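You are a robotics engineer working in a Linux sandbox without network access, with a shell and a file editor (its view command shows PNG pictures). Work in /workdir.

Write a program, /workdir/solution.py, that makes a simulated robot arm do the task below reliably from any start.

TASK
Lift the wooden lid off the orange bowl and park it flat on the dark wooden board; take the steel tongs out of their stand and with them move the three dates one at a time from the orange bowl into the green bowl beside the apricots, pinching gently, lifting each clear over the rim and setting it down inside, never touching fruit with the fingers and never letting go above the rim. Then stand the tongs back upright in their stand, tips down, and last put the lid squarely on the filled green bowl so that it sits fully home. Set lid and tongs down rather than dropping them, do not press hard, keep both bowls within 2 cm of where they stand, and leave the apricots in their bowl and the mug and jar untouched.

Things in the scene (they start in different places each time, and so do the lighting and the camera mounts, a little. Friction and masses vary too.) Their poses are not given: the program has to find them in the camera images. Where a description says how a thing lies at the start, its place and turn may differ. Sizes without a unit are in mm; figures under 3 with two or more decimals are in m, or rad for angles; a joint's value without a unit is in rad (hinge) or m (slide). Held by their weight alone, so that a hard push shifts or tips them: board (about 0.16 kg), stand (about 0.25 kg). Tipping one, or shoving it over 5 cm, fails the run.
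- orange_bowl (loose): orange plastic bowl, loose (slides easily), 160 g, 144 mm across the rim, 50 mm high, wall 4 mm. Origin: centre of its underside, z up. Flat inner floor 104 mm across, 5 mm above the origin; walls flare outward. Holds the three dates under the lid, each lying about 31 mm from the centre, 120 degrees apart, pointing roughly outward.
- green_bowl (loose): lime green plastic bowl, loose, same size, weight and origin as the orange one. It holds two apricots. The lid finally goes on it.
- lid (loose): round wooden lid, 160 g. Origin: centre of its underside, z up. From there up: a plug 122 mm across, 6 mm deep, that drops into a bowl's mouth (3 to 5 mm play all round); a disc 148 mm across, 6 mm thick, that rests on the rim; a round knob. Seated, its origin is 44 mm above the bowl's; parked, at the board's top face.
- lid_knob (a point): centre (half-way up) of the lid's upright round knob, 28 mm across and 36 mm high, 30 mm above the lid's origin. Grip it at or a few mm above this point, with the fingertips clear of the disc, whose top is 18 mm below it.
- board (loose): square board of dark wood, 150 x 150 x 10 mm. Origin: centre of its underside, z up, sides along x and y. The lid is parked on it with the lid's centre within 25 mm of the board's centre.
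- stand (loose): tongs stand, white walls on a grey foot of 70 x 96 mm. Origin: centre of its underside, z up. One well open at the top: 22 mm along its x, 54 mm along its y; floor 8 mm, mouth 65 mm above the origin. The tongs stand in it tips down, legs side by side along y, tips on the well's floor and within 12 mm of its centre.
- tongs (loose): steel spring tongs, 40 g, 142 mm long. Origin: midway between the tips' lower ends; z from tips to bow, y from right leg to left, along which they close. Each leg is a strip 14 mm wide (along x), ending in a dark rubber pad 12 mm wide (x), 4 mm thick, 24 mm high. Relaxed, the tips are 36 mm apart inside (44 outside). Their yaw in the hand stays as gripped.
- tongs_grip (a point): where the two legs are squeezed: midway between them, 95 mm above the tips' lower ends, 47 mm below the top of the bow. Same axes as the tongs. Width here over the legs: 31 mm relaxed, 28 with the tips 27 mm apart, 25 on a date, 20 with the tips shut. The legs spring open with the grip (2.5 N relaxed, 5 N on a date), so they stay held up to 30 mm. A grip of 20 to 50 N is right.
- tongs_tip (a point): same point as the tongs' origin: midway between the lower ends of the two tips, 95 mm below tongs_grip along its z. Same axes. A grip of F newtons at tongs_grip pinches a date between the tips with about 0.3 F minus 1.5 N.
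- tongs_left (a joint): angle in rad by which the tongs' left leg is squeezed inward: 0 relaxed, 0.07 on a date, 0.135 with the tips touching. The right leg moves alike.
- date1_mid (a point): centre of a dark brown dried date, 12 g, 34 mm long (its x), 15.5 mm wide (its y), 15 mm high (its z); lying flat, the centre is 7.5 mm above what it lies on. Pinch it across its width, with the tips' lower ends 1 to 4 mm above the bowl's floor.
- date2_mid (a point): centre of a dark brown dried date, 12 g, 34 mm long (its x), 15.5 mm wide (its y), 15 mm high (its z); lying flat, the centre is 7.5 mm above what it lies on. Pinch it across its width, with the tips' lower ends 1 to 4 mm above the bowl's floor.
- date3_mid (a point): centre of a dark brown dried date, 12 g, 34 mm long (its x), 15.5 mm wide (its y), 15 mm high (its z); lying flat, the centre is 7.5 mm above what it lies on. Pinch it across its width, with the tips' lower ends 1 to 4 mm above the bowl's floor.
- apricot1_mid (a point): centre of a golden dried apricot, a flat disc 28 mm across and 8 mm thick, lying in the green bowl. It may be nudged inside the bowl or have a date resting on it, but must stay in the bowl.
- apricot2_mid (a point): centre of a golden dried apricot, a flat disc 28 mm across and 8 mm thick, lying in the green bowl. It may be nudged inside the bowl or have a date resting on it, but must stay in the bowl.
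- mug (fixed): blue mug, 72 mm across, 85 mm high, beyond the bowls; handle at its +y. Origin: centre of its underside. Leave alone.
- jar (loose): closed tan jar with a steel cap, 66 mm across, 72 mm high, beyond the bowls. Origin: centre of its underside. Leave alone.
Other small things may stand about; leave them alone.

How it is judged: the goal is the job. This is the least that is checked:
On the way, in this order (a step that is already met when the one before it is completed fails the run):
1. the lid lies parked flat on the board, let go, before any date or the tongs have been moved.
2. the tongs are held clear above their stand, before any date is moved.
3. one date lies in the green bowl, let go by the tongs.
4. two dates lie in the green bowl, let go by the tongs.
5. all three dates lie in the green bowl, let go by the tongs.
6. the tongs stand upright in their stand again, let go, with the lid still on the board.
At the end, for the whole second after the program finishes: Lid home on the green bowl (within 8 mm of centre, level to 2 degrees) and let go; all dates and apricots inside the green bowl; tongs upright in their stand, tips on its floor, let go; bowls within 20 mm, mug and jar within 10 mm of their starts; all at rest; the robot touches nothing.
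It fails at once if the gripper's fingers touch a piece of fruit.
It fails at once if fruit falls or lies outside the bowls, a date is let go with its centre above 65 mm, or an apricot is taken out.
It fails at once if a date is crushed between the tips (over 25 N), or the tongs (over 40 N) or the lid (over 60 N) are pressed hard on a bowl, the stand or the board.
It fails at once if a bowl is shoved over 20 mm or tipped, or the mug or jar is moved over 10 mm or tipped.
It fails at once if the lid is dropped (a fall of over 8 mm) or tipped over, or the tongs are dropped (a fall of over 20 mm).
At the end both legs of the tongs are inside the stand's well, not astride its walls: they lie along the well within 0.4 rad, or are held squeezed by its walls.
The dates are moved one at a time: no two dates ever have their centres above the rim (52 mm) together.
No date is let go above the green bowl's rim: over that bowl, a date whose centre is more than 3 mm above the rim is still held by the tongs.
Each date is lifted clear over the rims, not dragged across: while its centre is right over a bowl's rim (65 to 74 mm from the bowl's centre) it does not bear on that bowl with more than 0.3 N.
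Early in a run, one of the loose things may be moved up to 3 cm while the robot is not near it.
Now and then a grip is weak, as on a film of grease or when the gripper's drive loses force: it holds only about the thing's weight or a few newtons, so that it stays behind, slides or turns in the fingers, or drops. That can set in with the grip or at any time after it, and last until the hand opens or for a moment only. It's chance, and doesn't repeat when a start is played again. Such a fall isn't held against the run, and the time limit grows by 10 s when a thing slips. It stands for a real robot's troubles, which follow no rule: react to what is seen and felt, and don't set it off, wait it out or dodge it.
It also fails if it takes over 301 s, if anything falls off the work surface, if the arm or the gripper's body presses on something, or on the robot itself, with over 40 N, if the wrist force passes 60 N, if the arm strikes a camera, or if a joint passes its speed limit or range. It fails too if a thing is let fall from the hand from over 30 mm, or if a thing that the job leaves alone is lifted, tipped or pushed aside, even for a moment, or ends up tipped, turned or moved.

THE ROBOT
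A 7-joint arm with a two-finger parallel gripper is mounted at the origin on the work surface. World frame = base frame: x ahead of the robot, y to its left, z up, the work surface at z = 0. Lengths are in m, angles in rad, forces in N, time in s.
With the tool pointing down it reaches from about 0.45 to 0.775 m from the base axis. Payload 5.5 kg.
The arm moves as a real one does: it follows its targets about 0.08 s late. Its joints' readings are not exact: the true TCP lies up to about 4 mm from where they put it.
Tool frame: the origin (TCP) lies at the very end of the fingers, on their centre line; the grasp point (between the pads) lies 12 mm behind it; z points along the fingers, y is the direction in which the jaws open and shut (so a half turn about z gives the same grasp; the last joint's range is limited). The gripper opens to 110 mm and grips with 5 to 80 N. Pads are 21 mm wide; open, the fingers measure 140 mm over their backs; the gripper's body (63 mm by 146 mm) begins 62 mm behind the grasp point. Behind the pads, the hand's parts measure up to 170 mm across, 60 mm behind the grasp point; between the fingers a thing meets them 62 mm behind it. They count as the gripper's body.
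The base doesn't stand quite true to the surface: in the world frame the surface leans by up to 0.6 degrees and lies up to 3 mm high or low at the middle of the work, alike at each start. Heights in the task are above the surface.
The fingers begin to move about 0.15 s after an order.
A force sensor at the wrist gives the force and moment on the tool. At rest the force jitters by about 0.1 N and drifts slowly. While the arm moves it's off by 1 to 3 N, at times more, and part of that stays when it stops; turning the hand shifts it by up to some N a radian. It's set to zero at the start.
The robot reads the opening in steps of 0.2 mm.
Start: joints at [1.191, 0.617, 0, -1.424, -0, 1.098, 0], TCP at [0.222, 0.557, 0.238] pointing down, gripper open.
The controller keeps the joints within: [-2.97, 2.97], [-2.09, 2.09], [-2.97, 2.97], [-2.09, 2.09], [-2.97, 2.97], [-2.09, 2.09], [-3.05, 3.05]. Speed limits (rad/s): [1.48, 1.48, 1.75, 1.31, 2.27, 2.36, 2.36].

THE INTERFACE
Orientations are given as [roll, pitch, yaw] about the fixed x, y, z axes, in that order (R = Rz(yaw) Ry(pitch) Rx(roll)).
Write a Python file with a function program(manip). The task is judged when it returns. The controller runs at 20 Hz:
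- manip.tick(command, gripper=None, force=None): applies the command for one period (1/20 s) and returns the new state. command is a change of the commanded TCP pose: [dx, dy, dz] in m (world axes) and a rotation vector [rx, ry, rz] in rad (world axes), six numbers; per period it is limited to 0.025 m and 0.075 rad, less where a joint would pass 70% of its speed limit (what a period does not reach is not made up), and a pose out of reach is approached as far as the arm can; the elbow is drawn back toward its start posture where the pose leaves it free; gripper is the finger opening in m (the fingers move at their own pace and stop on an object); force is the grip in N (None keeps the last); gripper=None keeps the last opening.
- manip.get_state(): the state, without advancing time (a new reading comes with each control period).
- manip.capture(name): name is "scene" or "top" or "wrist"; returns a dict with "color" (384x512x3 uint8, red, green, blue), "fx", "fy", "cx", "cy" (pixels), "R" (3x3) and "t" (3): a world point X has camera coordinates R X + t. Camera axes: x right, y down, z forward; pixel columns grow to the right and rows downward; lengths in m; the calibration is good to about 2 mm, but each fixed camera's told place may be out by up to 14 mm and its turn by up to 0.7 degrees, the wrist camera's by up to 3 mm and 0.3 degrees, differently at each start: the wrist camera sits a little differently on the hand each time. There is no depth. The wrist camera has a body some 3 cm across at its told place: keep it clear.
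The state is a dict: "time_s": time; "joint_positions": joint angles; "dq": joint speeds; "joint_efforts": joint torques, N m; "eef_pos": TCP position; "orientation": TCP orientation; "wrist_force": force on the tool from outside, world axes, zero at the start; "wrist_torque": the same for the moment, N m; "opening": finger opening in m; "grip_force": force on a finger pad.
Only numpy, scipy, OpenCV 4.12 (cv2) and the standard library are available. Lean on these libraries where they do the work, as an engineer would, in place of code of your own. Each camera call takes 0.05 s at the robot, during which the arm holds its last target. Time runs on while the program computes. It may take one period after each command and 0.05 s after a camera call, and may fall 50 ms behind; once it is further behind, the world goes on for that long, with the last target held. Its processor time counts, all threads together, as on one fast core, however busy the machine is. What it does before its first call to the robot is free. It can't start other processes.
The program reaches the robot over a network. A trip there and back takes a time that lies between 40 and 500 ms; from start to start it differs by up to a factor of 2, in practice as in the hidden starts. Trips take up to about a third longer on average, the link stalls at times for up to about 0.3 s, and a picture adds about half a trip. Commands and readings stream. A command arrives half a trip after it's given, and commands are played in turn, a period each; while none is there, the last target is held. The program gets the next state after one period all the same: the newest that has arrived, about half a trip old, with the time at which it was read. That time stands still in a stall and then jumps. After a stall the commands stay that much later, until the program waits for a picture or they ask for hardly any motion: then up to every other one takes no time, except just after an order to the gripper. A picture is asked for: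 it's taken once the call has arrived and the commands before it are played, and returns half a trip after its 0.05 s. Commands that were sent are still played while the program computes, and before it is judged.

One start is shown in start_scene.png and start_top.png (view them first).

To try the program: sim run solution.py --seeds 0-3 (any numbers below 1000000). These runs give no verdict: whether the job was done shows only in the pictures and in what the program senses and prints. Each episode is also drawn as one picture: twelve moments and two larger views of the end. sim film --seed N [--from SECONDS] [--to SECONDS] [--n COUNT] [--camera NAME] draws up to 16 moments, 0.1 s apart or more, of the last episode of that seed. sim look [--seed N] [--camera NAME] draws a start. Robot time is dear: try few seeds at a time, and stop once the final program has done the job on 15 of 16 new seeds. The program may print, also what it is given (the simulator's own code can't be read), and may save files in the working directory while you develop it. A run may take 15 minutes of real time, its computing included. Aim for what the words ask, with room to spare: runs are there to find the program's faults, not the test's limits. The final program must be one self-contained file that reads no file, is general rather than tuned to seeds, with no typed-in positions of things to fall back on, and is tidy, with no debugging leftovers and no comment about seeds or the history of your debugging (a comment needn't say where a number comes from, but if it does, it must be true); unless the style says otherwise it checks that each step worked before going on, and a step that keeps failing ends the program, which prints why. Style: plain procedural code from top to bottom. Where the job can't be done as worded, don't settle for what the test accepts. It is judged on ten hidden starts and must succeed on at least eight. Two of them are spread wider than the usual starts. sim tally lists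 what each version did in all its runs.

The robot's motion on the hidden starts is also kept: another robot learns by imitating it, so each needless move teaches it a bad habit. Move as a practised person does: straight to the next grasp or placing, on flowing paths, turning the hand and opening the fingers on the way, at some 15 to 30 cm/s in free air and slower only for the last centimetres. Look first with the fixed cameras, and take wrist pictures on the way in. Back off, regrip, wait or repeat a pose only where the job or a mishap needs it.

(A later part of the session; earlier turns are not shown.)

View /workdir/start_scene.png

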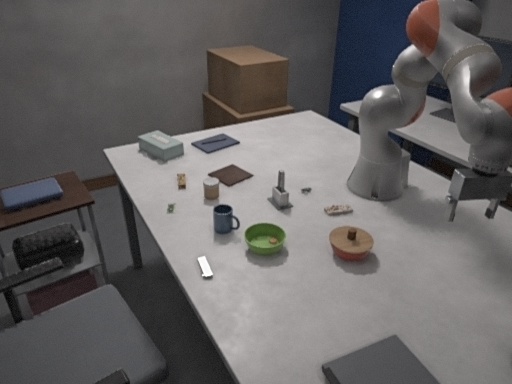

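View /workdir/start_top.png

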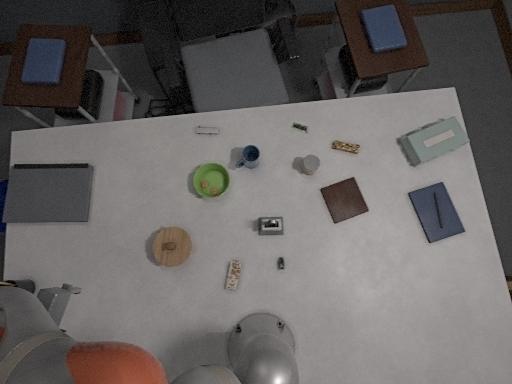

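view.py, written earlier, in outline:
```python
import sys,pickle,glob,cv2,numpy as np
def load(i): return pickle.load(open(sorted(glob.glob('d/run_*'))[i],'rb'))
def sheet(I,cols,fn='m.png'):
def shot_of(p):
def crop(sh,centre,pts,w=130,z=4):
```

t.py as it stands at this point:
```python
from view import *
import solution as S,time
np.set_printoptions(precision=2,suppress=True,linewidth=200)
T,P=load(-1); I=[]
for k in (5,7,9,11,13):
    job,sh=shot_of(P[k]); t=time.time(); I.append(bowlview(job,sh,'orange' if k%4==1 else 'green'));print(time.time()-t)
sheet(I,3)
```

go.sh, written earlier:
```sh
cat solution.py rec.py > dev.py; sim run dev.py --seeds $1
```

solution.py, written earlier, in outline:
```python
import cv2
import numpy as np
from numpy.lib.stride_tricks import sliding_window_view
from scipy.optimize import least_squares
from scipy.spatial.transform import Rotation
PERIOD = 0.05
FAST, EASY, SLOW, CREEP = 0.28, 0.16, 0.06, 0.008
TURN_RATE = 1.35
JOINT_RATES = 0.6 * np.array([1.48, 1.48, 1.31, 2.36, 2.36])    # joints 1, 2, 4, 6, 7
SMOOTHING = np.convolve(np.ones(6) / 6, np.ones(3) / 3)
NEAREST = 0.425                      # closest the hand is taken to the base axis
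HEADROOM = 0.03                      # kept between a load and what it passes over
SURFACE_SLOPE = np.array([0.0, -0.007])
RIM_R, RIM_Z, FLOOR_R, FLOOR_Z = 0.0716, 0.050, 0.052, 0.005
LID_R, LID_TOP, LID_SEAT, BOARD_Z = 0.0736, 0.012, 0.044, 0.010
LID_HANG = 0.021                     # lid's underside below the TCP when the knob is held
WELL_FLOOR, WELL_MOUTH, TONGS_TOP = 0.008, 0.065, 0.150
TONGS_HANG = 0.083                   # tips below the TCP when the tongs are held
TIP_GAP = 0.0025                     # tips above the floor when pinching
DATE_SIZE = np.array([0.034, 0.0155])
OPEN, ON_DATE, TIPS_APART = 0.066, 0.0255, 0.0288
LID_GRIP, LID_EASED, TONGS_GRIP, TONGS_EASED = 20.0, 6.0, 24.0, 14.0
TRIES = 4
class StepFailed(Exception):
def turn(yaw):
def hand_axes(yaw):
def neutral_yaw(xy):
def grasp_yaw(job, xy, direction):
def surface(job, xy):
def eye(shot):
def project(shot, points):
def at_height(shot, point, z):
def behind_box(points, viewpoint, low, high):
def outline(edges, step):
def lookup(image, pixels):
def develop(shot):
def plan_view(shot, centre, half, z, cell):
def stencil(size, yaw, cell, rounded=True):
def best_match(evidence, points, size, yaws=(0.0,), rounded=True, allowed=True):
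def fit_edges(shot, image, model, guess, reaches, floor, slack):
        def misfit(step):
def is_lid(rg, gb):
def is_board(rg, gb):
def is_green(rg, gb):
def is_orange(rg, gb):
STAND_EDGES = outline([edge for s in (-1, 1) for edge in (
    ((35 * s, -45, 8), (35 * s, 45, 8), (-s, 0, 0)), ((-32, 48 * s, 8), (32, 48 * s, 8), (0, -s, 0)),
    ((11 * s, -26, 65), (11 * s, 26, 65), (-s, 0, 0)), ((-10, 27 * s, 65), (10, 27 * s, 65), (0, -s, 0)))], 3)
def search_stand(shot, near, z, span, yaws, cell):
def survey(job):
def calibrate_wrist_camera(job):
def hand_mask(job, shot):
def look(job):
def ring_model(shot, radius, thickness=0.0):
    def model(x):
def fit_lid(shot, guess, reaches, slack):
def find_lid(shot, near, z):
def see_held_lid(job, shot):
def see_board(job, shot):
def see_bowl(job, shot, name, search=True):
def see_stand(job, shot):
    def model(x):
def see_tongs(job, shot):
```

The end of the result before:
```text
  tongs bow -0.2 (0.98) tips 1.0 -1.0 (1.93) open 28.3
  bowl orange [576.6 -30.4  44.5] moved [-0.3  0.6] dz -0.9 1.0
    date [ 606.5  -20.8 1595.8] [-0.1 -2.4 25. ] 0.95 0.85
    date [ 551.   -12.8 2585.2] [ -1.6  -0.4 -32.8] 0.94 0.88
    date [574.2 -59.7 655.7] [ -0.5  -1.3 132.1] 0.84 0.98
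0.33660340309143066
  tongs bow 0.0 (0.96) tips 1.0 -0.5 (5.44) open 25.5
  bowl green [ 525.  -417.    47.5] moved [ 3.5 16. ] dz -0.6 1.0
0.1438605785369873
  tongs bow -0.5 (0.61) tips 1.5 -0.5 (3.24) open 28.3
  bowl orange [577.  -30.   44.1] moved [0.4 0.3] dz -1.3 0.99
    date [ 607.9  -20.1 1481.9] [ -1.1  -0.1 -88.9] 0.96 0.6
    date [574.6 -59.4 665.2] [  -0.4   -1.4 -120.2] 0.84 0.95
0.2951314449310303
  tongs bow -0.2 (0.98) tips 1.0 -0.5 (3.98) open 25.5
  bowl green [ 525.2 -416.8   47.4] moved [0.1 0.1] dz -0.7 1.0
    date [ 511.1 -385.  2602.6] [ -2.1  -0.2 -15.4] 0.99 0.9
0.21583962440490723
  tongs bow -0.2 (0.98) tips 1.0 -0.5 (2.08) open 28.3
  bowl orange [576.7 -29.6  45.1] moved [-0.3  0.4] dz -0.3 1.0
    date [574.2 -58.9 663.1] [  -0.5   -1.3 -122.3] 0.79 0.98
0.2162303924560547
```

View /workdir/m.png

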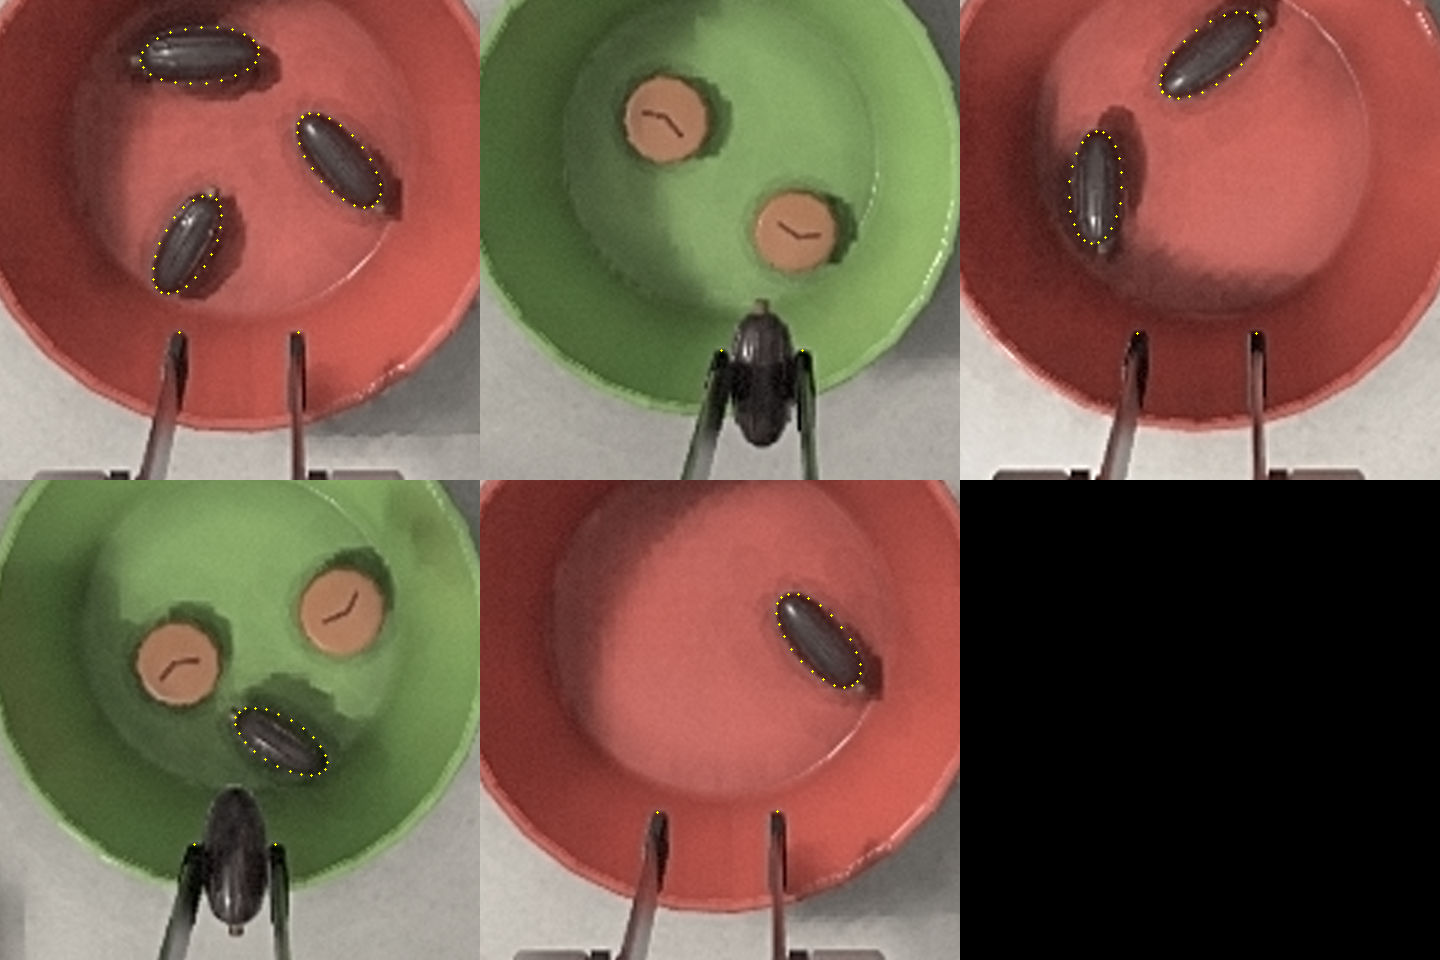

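```bash
cd /workdir; cat > t.py <<'E'
from view import *
import solution as S,cProfile,pstats
T,P=load(-1); job,sh=shot_of(P[5])
cProfile.run("S.bowl_contents(job,sh,'orange');shot_of(P[5])",'/tmp/p'); pstats.Stats('/tmp/p').sort_stats('tottime').print_stats(5)
E
python3 t.py | tail -12;  time sh go.sh 0-2
```

```text

   Ordered by: internal time
   List reduced from 304 to 5 due to restriction <5>

   ncalls  tottime  percall  cumtime  percall filename:lineno(function)
       36    0.166    0.005    0.166    0.005 {filter2D}
      672    0.024    0.000    0.024    0.000 {method 'reduce' of 'numpy.ufunc' objects}
      146    0.007    0.000    0.010    0.000 /workdir/solution.py:446(model)
       36    0.006    0.000    0.023    0.001 /workdir/solution.py:133(stencil)
      163    0.006    0.000    0.006    0.000 /workdir/solution.py:74(project)


seed 0: ran (60.33 s, 0.73 s of it while the program computed)
  peaks (forces smoothed over 0.04 s; joint_speed as a share of its limit): {'wrist_N': 11.55, 'joint_speed': 0.6}
  printed:
    /workdir/d/run_1799218726726.pkl
      lid [347.6 356.3  48.9   0.    0. ] dz -4.6 moved [-16.2  -0.3]
      held lid [ 0.4  0.6 21.7] [-0.021 -0.006] 0.73
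      board [ -6. -12.] 0.28
      touch -1.5 mm, f 3.9
      stand [ 520.7 -185.    -3.4 -470.6] moved [-0.3  2. ] dz -0.1 0.89
      tongs bow 0.8 (0.92) tips 1.0 -1.0 (2.40) open 28.9
      bowl orange [346.6 356.6  42.4] moved [-1.   0.4] dz -0.5 1.0
        date [ 340.7  325.1 2711. ] [ 0.1  0.5 93. ] 0.92 0.95
        date [377.2 368.5 602.2] [ 0.6 -0.1 78.6] 0.91 0.62
        date [ 324.2  376.8 1499.8] [  1.6  -1.8 -71. ] 0.9 1.0
      pinch 0.02546 [ 1.  -0.1 -0.4]
      tongs bow 0.5 (0.95) tips 0.5 -0.5 (4.59) open 25.5
      bowl green [ 563.8 -379.2   47. ] moved [-1.8  4.6] dz -1.0 1.0
      spot [-34.   4.] twist 0.00 gap 5.4
      touch -1.8 mm, f 2.0
      tongs bow 0.0 (0.78) tips 1.5 -2.5 (1.26) open 28.9
      bowl orange [346.9 356.   42.4] moved [ 0.3 -0.6] dz -0.5 1.0
        date [ 324.6  376.2 1520. ] [  1.7  -3.9 -50.8] 0.9 1.0
        date [ 341.1  324.5 2713.7] [ 0.2  0.5 95.7] 0.89 0.92
      pinch 0.02546 [-0.9  0.2  0.2]
      tongs bow 0.5 (0.90) tips 0.5 -1.0 (3.97) open 25.5
      bowl green [ 563.  -378.8   46.9] moved [-0.8  0.4] dz -1.2 1.0
        date [ 530.4 -373.4  572. ] [ 1.4  1.4 48.4] 0.99 1.0
      spot [-26. -22.] twist 0.00 gap 5.1
      touch -1.7 mm, f 3.0
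      tongs bow 0.2 (0.92) tips 0.5 -1.0 (2.74) open 28.9
      bowl orange [347.6 356.7  41.7] moved [0.7 0.7] dz -1.2 1.0
        date [ 341.8  324.9 2674.8] [ 0.2  0.2 56.8] 0.88 0.92
      pinch 0.02546 [ 1.5 -2.1  0.2]
      tongs bow 0.0 (0.97) tips 1.0 -0.5 (3.73) open 25.5
      bowl green [ 560.8 -377.    46.5] moved [-2.2  1.8] dz -1.5 1.0
        date [ 528.5 -370.7  550.9] [ 1.7  0.3 27.3] 0.99 0.92
        date [ 538.1 -401.  1161.8] [  -0.6   -4.  -147.2] 0.98 1.0
      spot [-3. 33.] twist 0.00 gap 5.2
      touch -1.3 mm, f 2.0
      tongs bow 0.2 (0.85) tips 1.0 -1.0 (7.14) open 28.9
      stand [ 520.2 -184.7   -3.3 -463.3] moved [-0.5  0.3] dz -0.0 0.75
      touch -0.5 mm, f 3.1
      lid [604.5  61.4  18.3  27.5 -19.5] dz 1.4 moved [0.5 1.9]
      held lid [-0.1  0.5 24. ] [-0.011 -0.004] 0.59
      bowl green [ 561.5 -374.8   46.8] moved [0.7 2.2] dz -1.2 1.0
      touch -2.4 mm, f 9.5
    done
seed 1: ran (53.88 s, 0.82 s of it while the program computed)
  peaks (forces smoothed over 0.04 s; joint_speed as a share of its limit): {'wrist_N': 12.57, 'joint_speed': 0.6}
  printed:
    /workdir/d/run_1799218726592.pkl
      lid [604.3 -55.5  50.5   0.    0. ] dz -5.9 moved [ 16.1 -16.2]
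      held lid [ 0.3  0.1 20.4] [-0.003 -0.006] 0.72
      board [ 33. -18.] 0.46
      touch 1.0 mm, f 10.7
      stand [ 546.9 -411.6   -3.3  -66.9] moved [ 14.9 -19.6] dz -0.1 0.97
      tongs bow -0.8 (0.99) tips 1.0 0.0 (1.59) open 28.9
      bowl orange [604.3 -54.9  44.9] moved [-0.1  0.6] dz 0.4 1.0
        date [583.2 -32.9  94.5] [ 1.000e+00 -1.000e-01 -1.673e+02] 0.97 0.65
        date [ 595.9  -85.4 1674.7] [  1.7  -0.5 103.9] 0.83 0.98
        date [ 631.5  -45.1 2584.3] [  1.3  -0.2 -33.7] 0.8 0.95
      pinch 0.02546 [-1.1 -0.4 -0.5]
      tongs bow -1.0 (0.96) tips 1.0 0.0 (2.22) open 25.5
      bowl green [467.7 159.4  44.6] moved [10.7 -7.6] dz 1.6 1.0
      spot [-29.  18.] twist 0.00 gap 5.3
      touch 0.1 mm, f 3.2
      tongs bow -0.8 (0.98) tips 1.0 0.0 (1.63) open 28.9
      bowl orange [604.2 -55.   44.7] moved [-0.1 -0.1] dz 0.2 1.0
        date [ 596.   -85.4 1670.2] [ 1.8 -2.4 99.4] 0.83 1.0
        date [ 631.6  -45.3 2566. ] [  1.4  -0.3 -52. ] 0.74 0.95
      pinch 0.02546 [-1.7  0.8 -0.5]
      tongs bow -0.8 (0.98) tips 0.5 0.0 (1.87) open 25.5
      bowl green [467.4 160.4  44.4] moved [-0.3  1. ] dz 1.4 1.0
        date [438.4 178.9 117.4] [  1.   -1.5 117.4] 1.0 0.88
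      spot [34.  3.] twist 0.00 gap 5.4
      touch 0.5 mm, f 2.0
      tongs bow -0.8 (0.99) tips 1.0 0.0 (1.76) open 28.9
      bowl orange [604.3 -55.   44.3] moved [0.1 0. ] dz -0.1 1.0
        date [ 596.3  -85.3 1656.4] [   2.    -2.3 -176.2] 0.88 1.0
      pinch 0.02546 [-2.1  1.7 -0.2]
      tongs bow -1.0 (0.84) tips 0.5 0.0 (2.74) open 25.5
      bowl green [467.5 160.6  44.2] moved [0.1 0.1] dz 1.2 1.0
        date [438.5 179.1 100.1] [  1.1  -1.5 100.1] 1.0 0.82
        date [ 501.1  164.  2570. ] [ -0.4  -0.6 -48. ] 0.89 0.98
      spot [-32.  -8.] twist 0.50 gap 4.4
      touch 0.6 mm, f 2.7
      tongs bow -0.5 (0.84) tips 1.0 0.0 (4.79) open 28.9
      stand [ 547.2 -411.3   -3.   -73.7] moved [0.2 0.3] dz 0.0 0.82
      touch 0.0 mm, f 4.7
      lid [556.6 343.8  14.9   0.    0. ] dz 1.2 moved [-0.3  0.8]
      held lid [ 0.1  0.1 21.4] [-0.011 -0.001] 0.6
      bowl green [467.6 159.9  44.8] moved [ 0.1 -0.7] dz 1.8 1.0
      touch 0.9 mm, f 11.1
    done
seed 2: ran (53.59 s, 0.78 s of it while the program computed)
  peaks (forces smoothed over 0.04 s; joint_speed as a share of its limit): {'wrist_N': 12.23, 'joint_speed': 0.6}
  printed:
    /workdir/d/run_1799218726166.pkl
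      lid [ 563.7 -198.6   51.9    0.     0. ] dz -5.5 moved [-10.3   6.9]
      held lid [ 0.6 -0.4 21. ] [0.004 0.007] 0.95
      board [ 0. 12.] 0.36
      touch 0.1 mm, f 9.2
      stand [ 507.9  242.6   -7.2 -109.2] moved [-14.1   1.6] dz -0.0 0.99
      tongs bow 0.5 (0.98) tips 0.0 -1.0 (2.70) open 28.9
      bowl orange [ 563.5 -198.1   45.7] moved [-0.2  0.4] dz -0.2 1.0
        date [ 592.4 -186.2  122.4] [  0.9  -0.  122.4] 0.98 0.72
        date [ 537.6 -175.9 1612.8] [ 0.1 -1.8 42. ] 0.96 0.92
        date [ 557.9 -229.2 2463.8] [ -1.6   0.9 107.6] 0.92 0.95
      pinch 0.02527 [-0.8 -0.  -0.2]
      tongs bow 0.5 (0.97) tips 0.0 0.0 (3.83) open 25.3
      bowl green [ 374.4 -289.5   47.4] moved [-4.2  5.6] dz 0.9 1.0
      spot [34. -1.] twist 0.00 gap 5.8
      touch 0.1 mm, f 2.5
      tongs bow -0.5 (0.78) tips 0.5 -1.0 (1.77) open 28.9
      bowl orange [ 564.  -197.8   46.1] moved [0.5 0.3] dz 0.2 1.0
        date [ 538.1 -175.8 1633.6] [ 0.1 -1.9 62.8] 0.98 0.92
        date [ 593.2 -185.6  182.9] [ -0.8   0.2 -78.9] 0.97 0.6
      pinch 0.02527 [-0.5 -0.4 -0.6]
      tongs bow 0.5 (0.98) tips 0.5 -2.0 (3.04) open 25.3
      bowl green [ 375.1 -289.6   47.8] moved [ 0.6 -0.2] dz 1.3 1.0
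        date [ 409.  -291.9 2434.4] [-2.1 -0.3 78.2] 0.99 0.9
      spot [-30.  17.] twist 0.00 gap 5.1
      touch 0.2 mm, f 2.0
      tongs bow 0.5 (0.99) tips 0.0 0.0 (2.17) open 28.9
      bowl orange [ 563.  -197.7   45.4] moved [-0.9  0.1] dz -0.5 1.0
        date [ 537.  -175.9 1636.8] [-0.  -2.2 66. ] 0.97 0.8
      pinch 0.02527 [-1.1 -0.1 -0.5]
      tongs bow 0.5 (0.98) tips -0.5 -0.5 (2.21) open 25.3
      bowl green [ 374.  -289.    47.4] moved [-1.1  0.7] dz 0.9 1.0
        date [ 342.8 -270.4  178. ] [  0.8  -1.5 -83.8] 1.0 0.9
        date [ 408.1 -291.  2461.1] [ 1.000e-01 -2.000e+00  1.049e+02] 0.98 0.95
      spot [-27. -18.] twist 0.00 gap 5.0
      touch 0.1 mm, f 2.9
      tongs bow 0.5 (0.97) tips 0.0 -0.5 (6.44) open 28.9
      stand [ 507.7  242.8   -7.3 -110.2] moved [-0.2  0.2] dz -0.2 0.96
      touch 0.1 mm, f 4.2
      lid [672.  212.4  13.9 -52.1 -75.3] dz -1.1 moved [1.  2.3]
      held lid [-0.4 -0.1 19.8] [-0.014  0.008] 0.64
      bowl green [ 374.1 -289.6   47.7] moved [ 0.1 -0.6] dz 1.2 1.0
      touch 0.4 mm, f 11.3
    done
seed 0 drawn, picture: /workdir/pics/film_22_0.png
seed 1 drawn, picture: /workdir/pics/film_22_1.png
seed 2 drawn, picture: /workdir/pics/film_22_2.png
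3 run

real	2m14.207s
user	0m0.066s
sys	0m0.023s
```

View /workdir/pics/film_22_0.png

```bash
cd /workdir; python3 view.py -1
```

View /workdir/m.png

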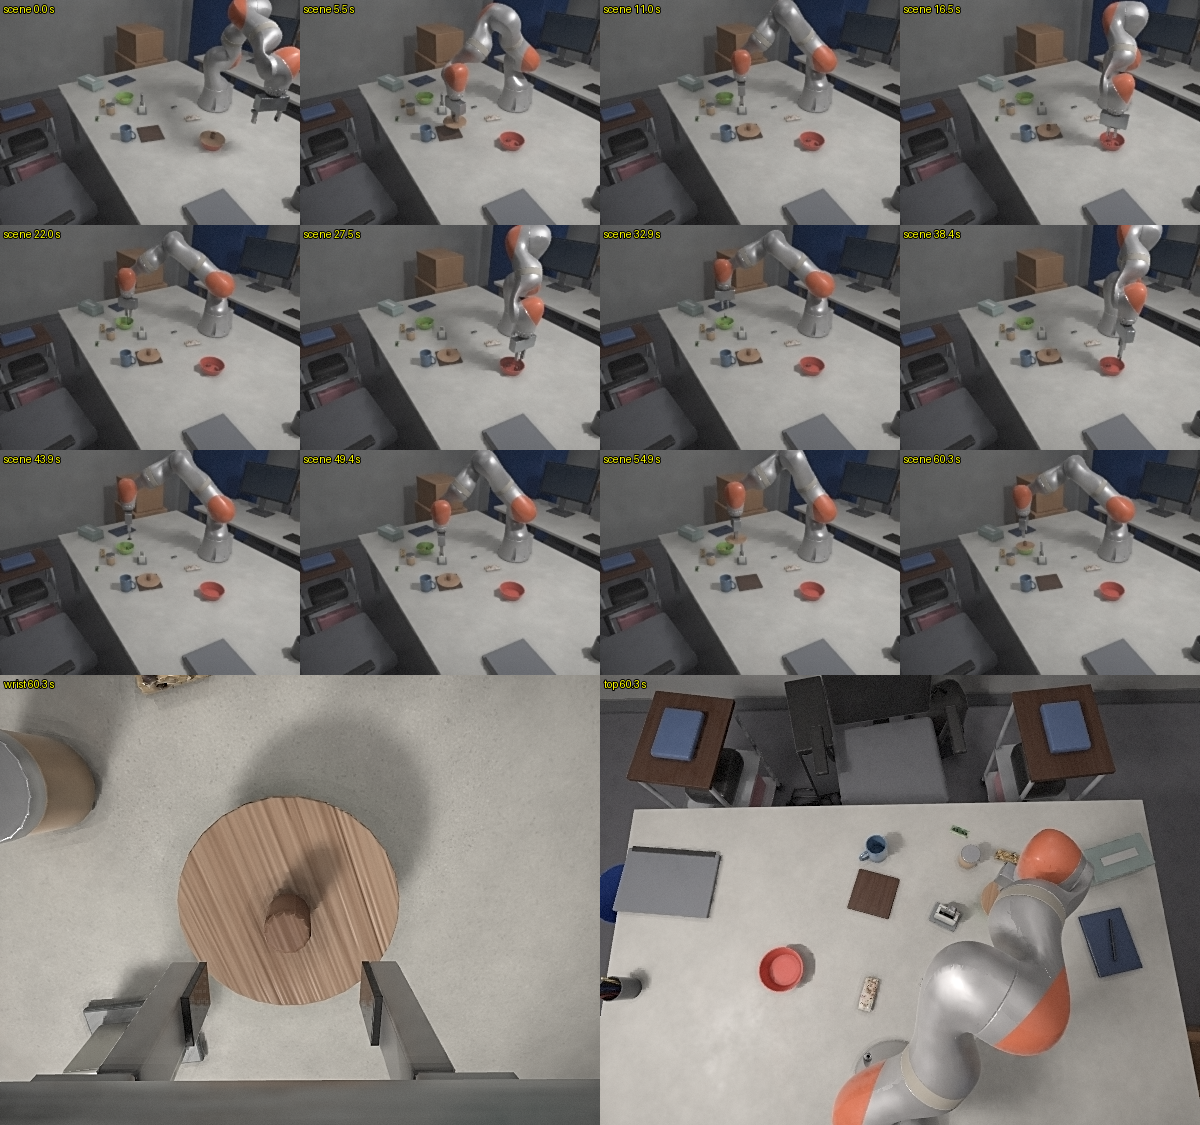

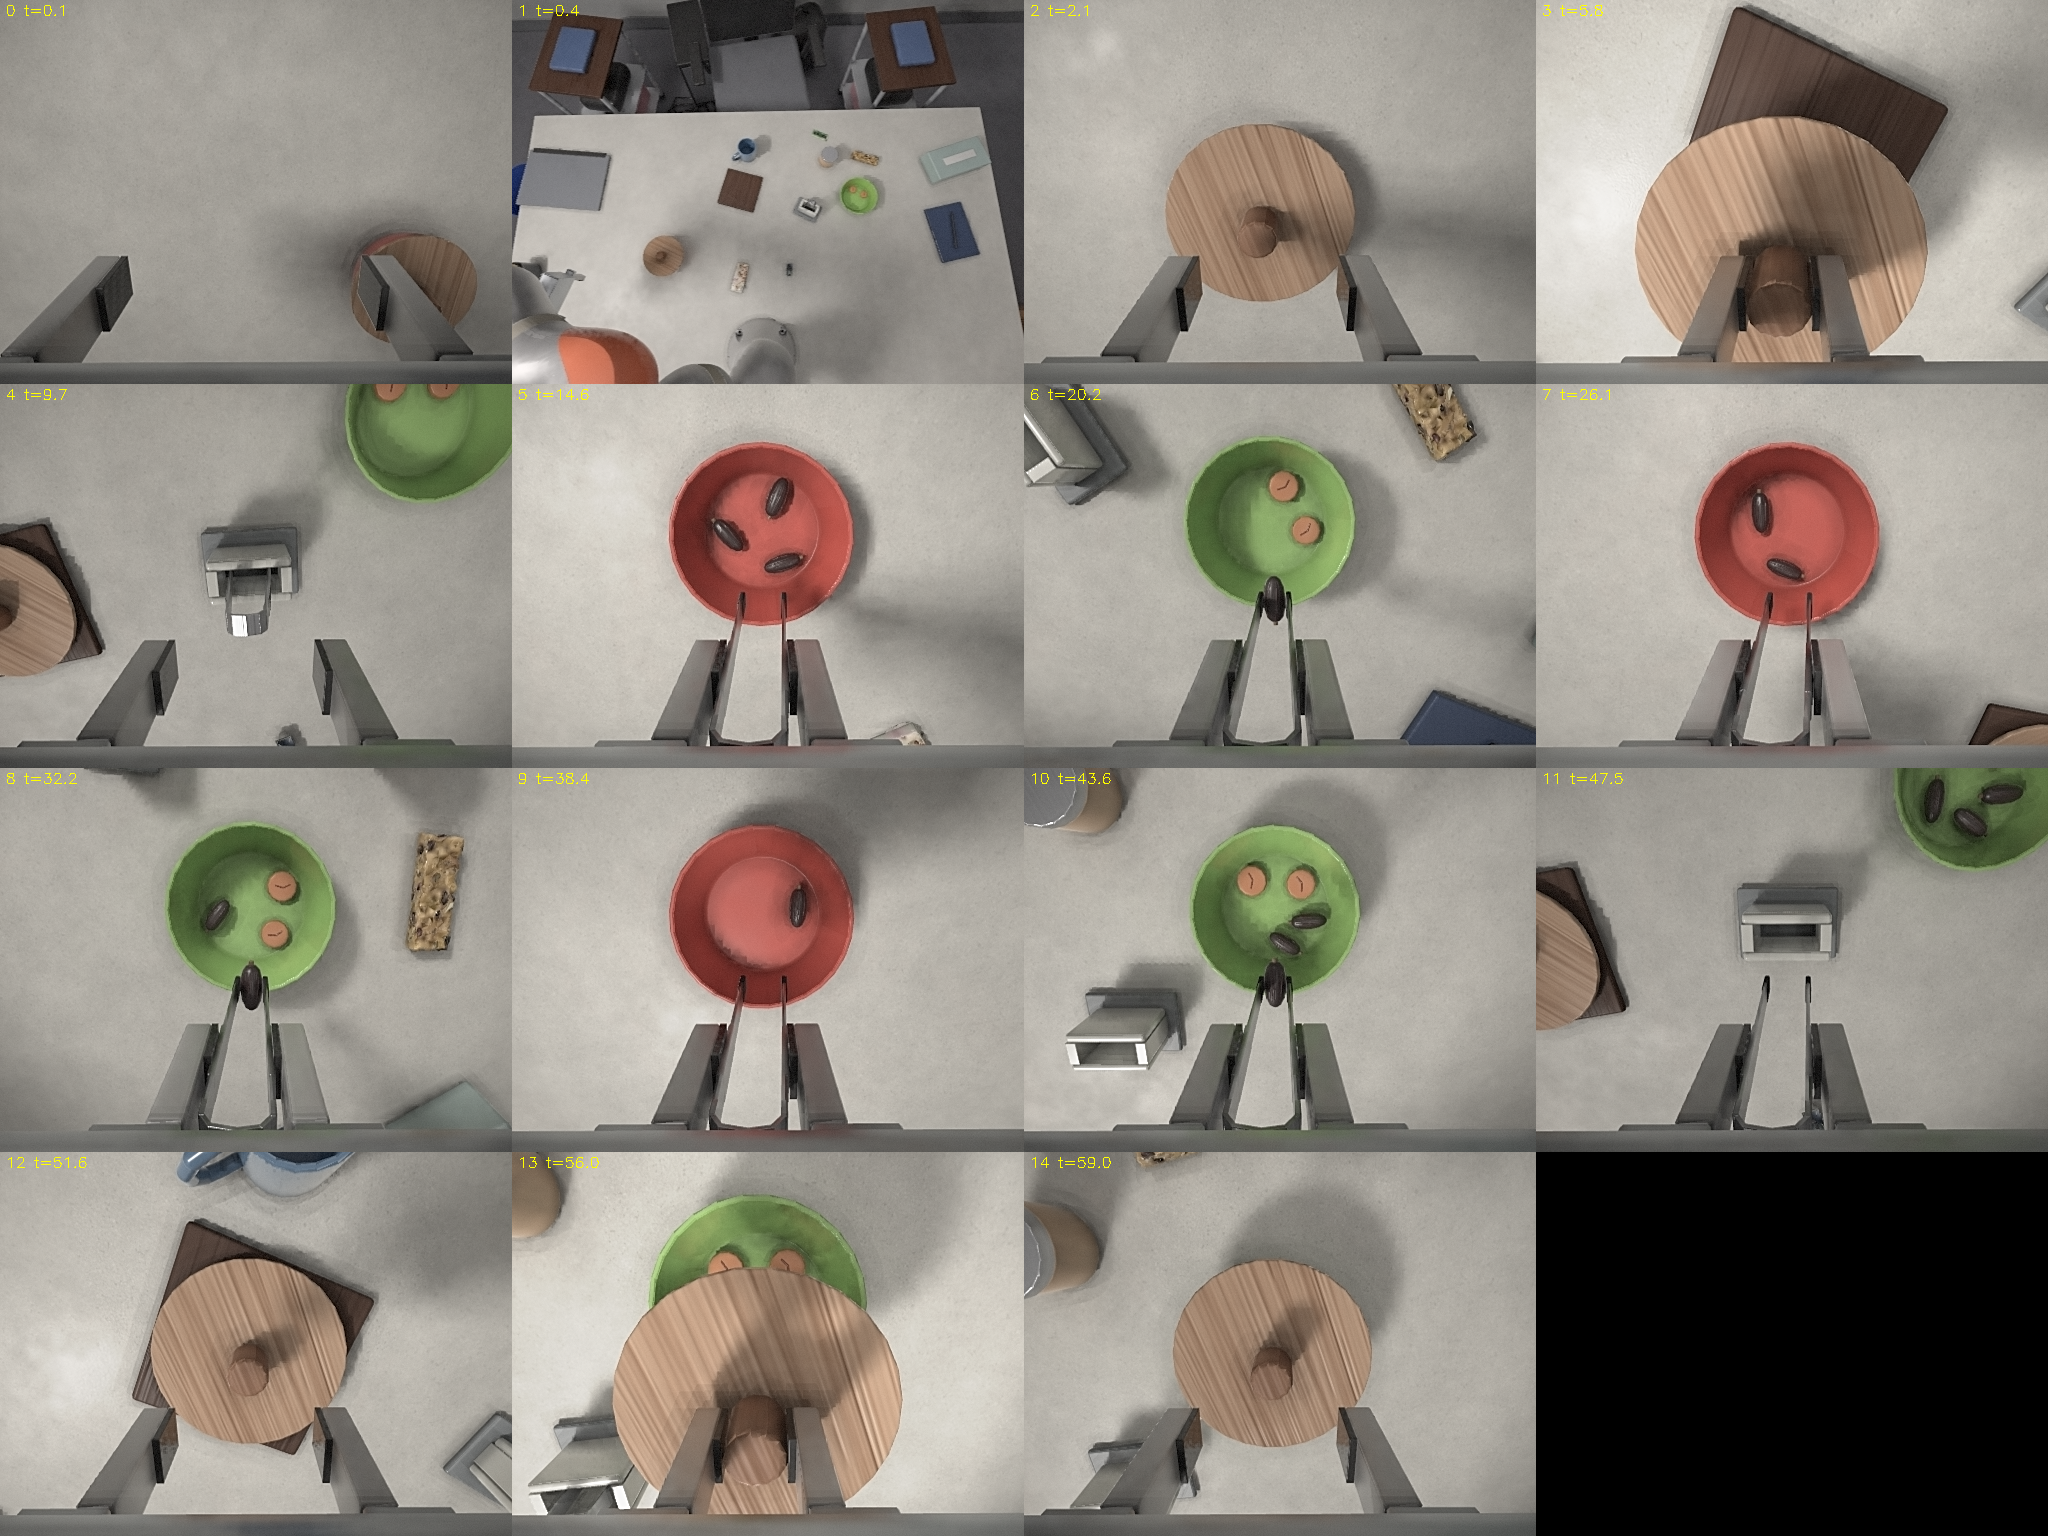

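```bash
cd /workdir; cat > t.py <<'E'
from view import *
import solution as S,time
np.set_printoptions(precision=1,suppress=True,linewidth=200)
def mk(wy):
  def fit_lid(shot,guess,reaches,slack):
    col=cv2.transform(shot['image'],np.array([[1,-1,0],[0,1,-1],[wy/3]*3]))
    ring=S.ring_model(shot,.055)(np.array(guess))[0]; uv=S.project(shot,ring)[None]
    own=np.median(S.lookup(col,uv)[S.lookup(shot['hand'],uv)==0],axis=0)
    return S.fit_edges(shot,-np.linalg.norm(col-own,axis=-1),S.ring_model(shot,S.LID_R,.005),guess,reaches,4,slack)
  return fit_lid
V=[S.fit_lid,mk(0),mk(.25),mk(.5)]
for i in range(1,5):
  T,P=load(i)
  for p in P[2:]:
    by=p[1]['by']
    if by not in('take_lid','place_lid','program'): continue
    job,sh=shot_of(p); print(by[:5],end=' ')
    for f in V:
        if by=='place_lid':
            top=sh['tcp']+sh['axes']@[0,0,.009]; x,q=f(sh,top,(24,8,3,2),[.02]*3); x5,_=f(sh,np.r_[x,0,0],(3,2),[.02]*3+[.3]*2); x=(x-sh['tcp'])@sh['axes']+[0,0,.012]
        else:
            S.fit_lid=V[0]; g=S.find_lid(sh,job['lid'],S.surface(job,job['lid'])+job['lid_z']+.012)[:3]
            x,q=f(sh,g,(8,3,2),[.03]*3); x5,_=f(sh,np.r_[x,0,0],(3,2),[.02]*3+[.3]*2)
        print('|%6.1f %6.1f %5.1f'%tuple(x*1e3),'%.2f %.3f'%(q,np.hypot(*x5[3:])),end=' ')
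    print()
  print()
E
python3 t.py
```

```text
take_ | 576.9  -31.0  51.4 1.00 0.008 | 576.9  -30.9  51.2 1.00 0.005 | 576.8  -30.5  50.6 1.00 0.013 | 576.8  -30.4  50.7 0.98 0.018 
place |   0.7    0.1  25.7 0.96 0.019 |   0.6    0.1  25.8 0.96 0.016 |   0.1    0.2  26.1 1.00 0.016 |   0.0    0.2  26.1 0.97 0.016 

take_ | 563.7 -198.6  51.9 0.99 0.003 | 563.7 -198.6  51.9 1.00 0.005 | 563.1 -197.9  50.8 1.00 0.015 | 562.9 -197.8  50.4 0.96 0.013 
place |   0.5   -0.2  21.0 0.95 0.010 |   0.5   -0.2  21.0 0.95 0.008 |   0.6    0.0  21.4 0.96 0.023 |   0.6    0.1  21.5 0.96 0.012 
take_ | 671.7  211.9  16.5 0.84 0.023 | 671.8  212.0  16.3 0.86 0.023 | 671.0  211.2  15.4 0.99 0.016 | 671.0  211.2  15.4 0.99 0.014 
place |  -0.2   -0.2  19.7 0.64 0.021 |  -0.4   -0.2  19.8 0.99 0.019 |   0.0   -0.1  19.9 0.88 0.019 |   0.2    0.3  20.5 0.82 0.031 
progr | 374.4 -289.8  53.2 1.00 0.006 | 374.4 -289.8  53.2 1.00 0.005 | 374.2 -289.2  52.4 1.00 0.019 | 373.9 -289.1  52.1 0.99 0.017 

take_ | 604.3  -55.5  50.5 1.00 0.009 | 604.4  -55.5  50.7 1.00 0.007 | 603.9  -55.4  50.2 1.00 0.005 | 603.8  -55.5  50.1 1.00 0.007 
place |   0.4    0.0  20.6 0.74 0.009 |   0.4    0.0  20.4 1.00 0.005 |   0.0   -0.1  20.4 0.99 0.018 |   0.0   -0.1  20.4 0.93 0.016 
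take_ | 556.7  343.8  15.0 0.92 0.005 | 556.4  343.7  14.8 0.97 0.003 | 556.5  343.8  14.9 1.00 0.009 | 556.5  343.8  15.0 0.99 0.007 
place |   0.3    0.1  21.3 0.60 0.010 |  -0.1    0.1  21.3 0.96 0.025 |  -0.1   -0.0  21.1 0.97 0.020 |  -0.0   -0.0  21.1 0.89 0.013 
progr | 467.5  160.2  50.3 1.00 0.008 | 467.6  160.2  50.3 1.00 0.008 | 467.2  160.2  50.0 1.00 0.008 | 467.0  160.1  49.9 0.96 0.012 

take_ | 347.6  356.3  48.8 0.92 0.014 | 347.2  356.2  48.4 1.00 0.008 | 347.0  356.2  48.2 1.00 0.013 | 347.0  356.2  48.2 0.97 0.021 
place |   0.6    0.5  21.8 0.77 0.026 |   0.9    0.5  21.7 0.99 0.005 |   0.5    0.3  21.7 0.97 0.011 |   0.4    0.2  21.6 0.89 0.012 
take_ | 605.2   60.8  17.7 0.54 0.015 | 603.0   60.5  14.8 0.79 0.050 | 604.0   60.7  16.0 1.00 0.004 | 604.0   60.6  16.0 1.00 0.007 
place |   0.1    0.3  24.0 0.59 0.015 |   0.1    0.4  23.7 0.93 0.027 |   0.2    0.4  23.6 0.85 0.030 |   0.4    0.4  23.4 0.77 0.029 
progr | 562.0 -374.3  52.2 0.98 0.008 | 562.0 -374.2  52.1 1.00 0.007 | 561.7 -373.9  51.7 0.99 0.009 | 561.4 -373.7  51.4 0.98 0.014
```

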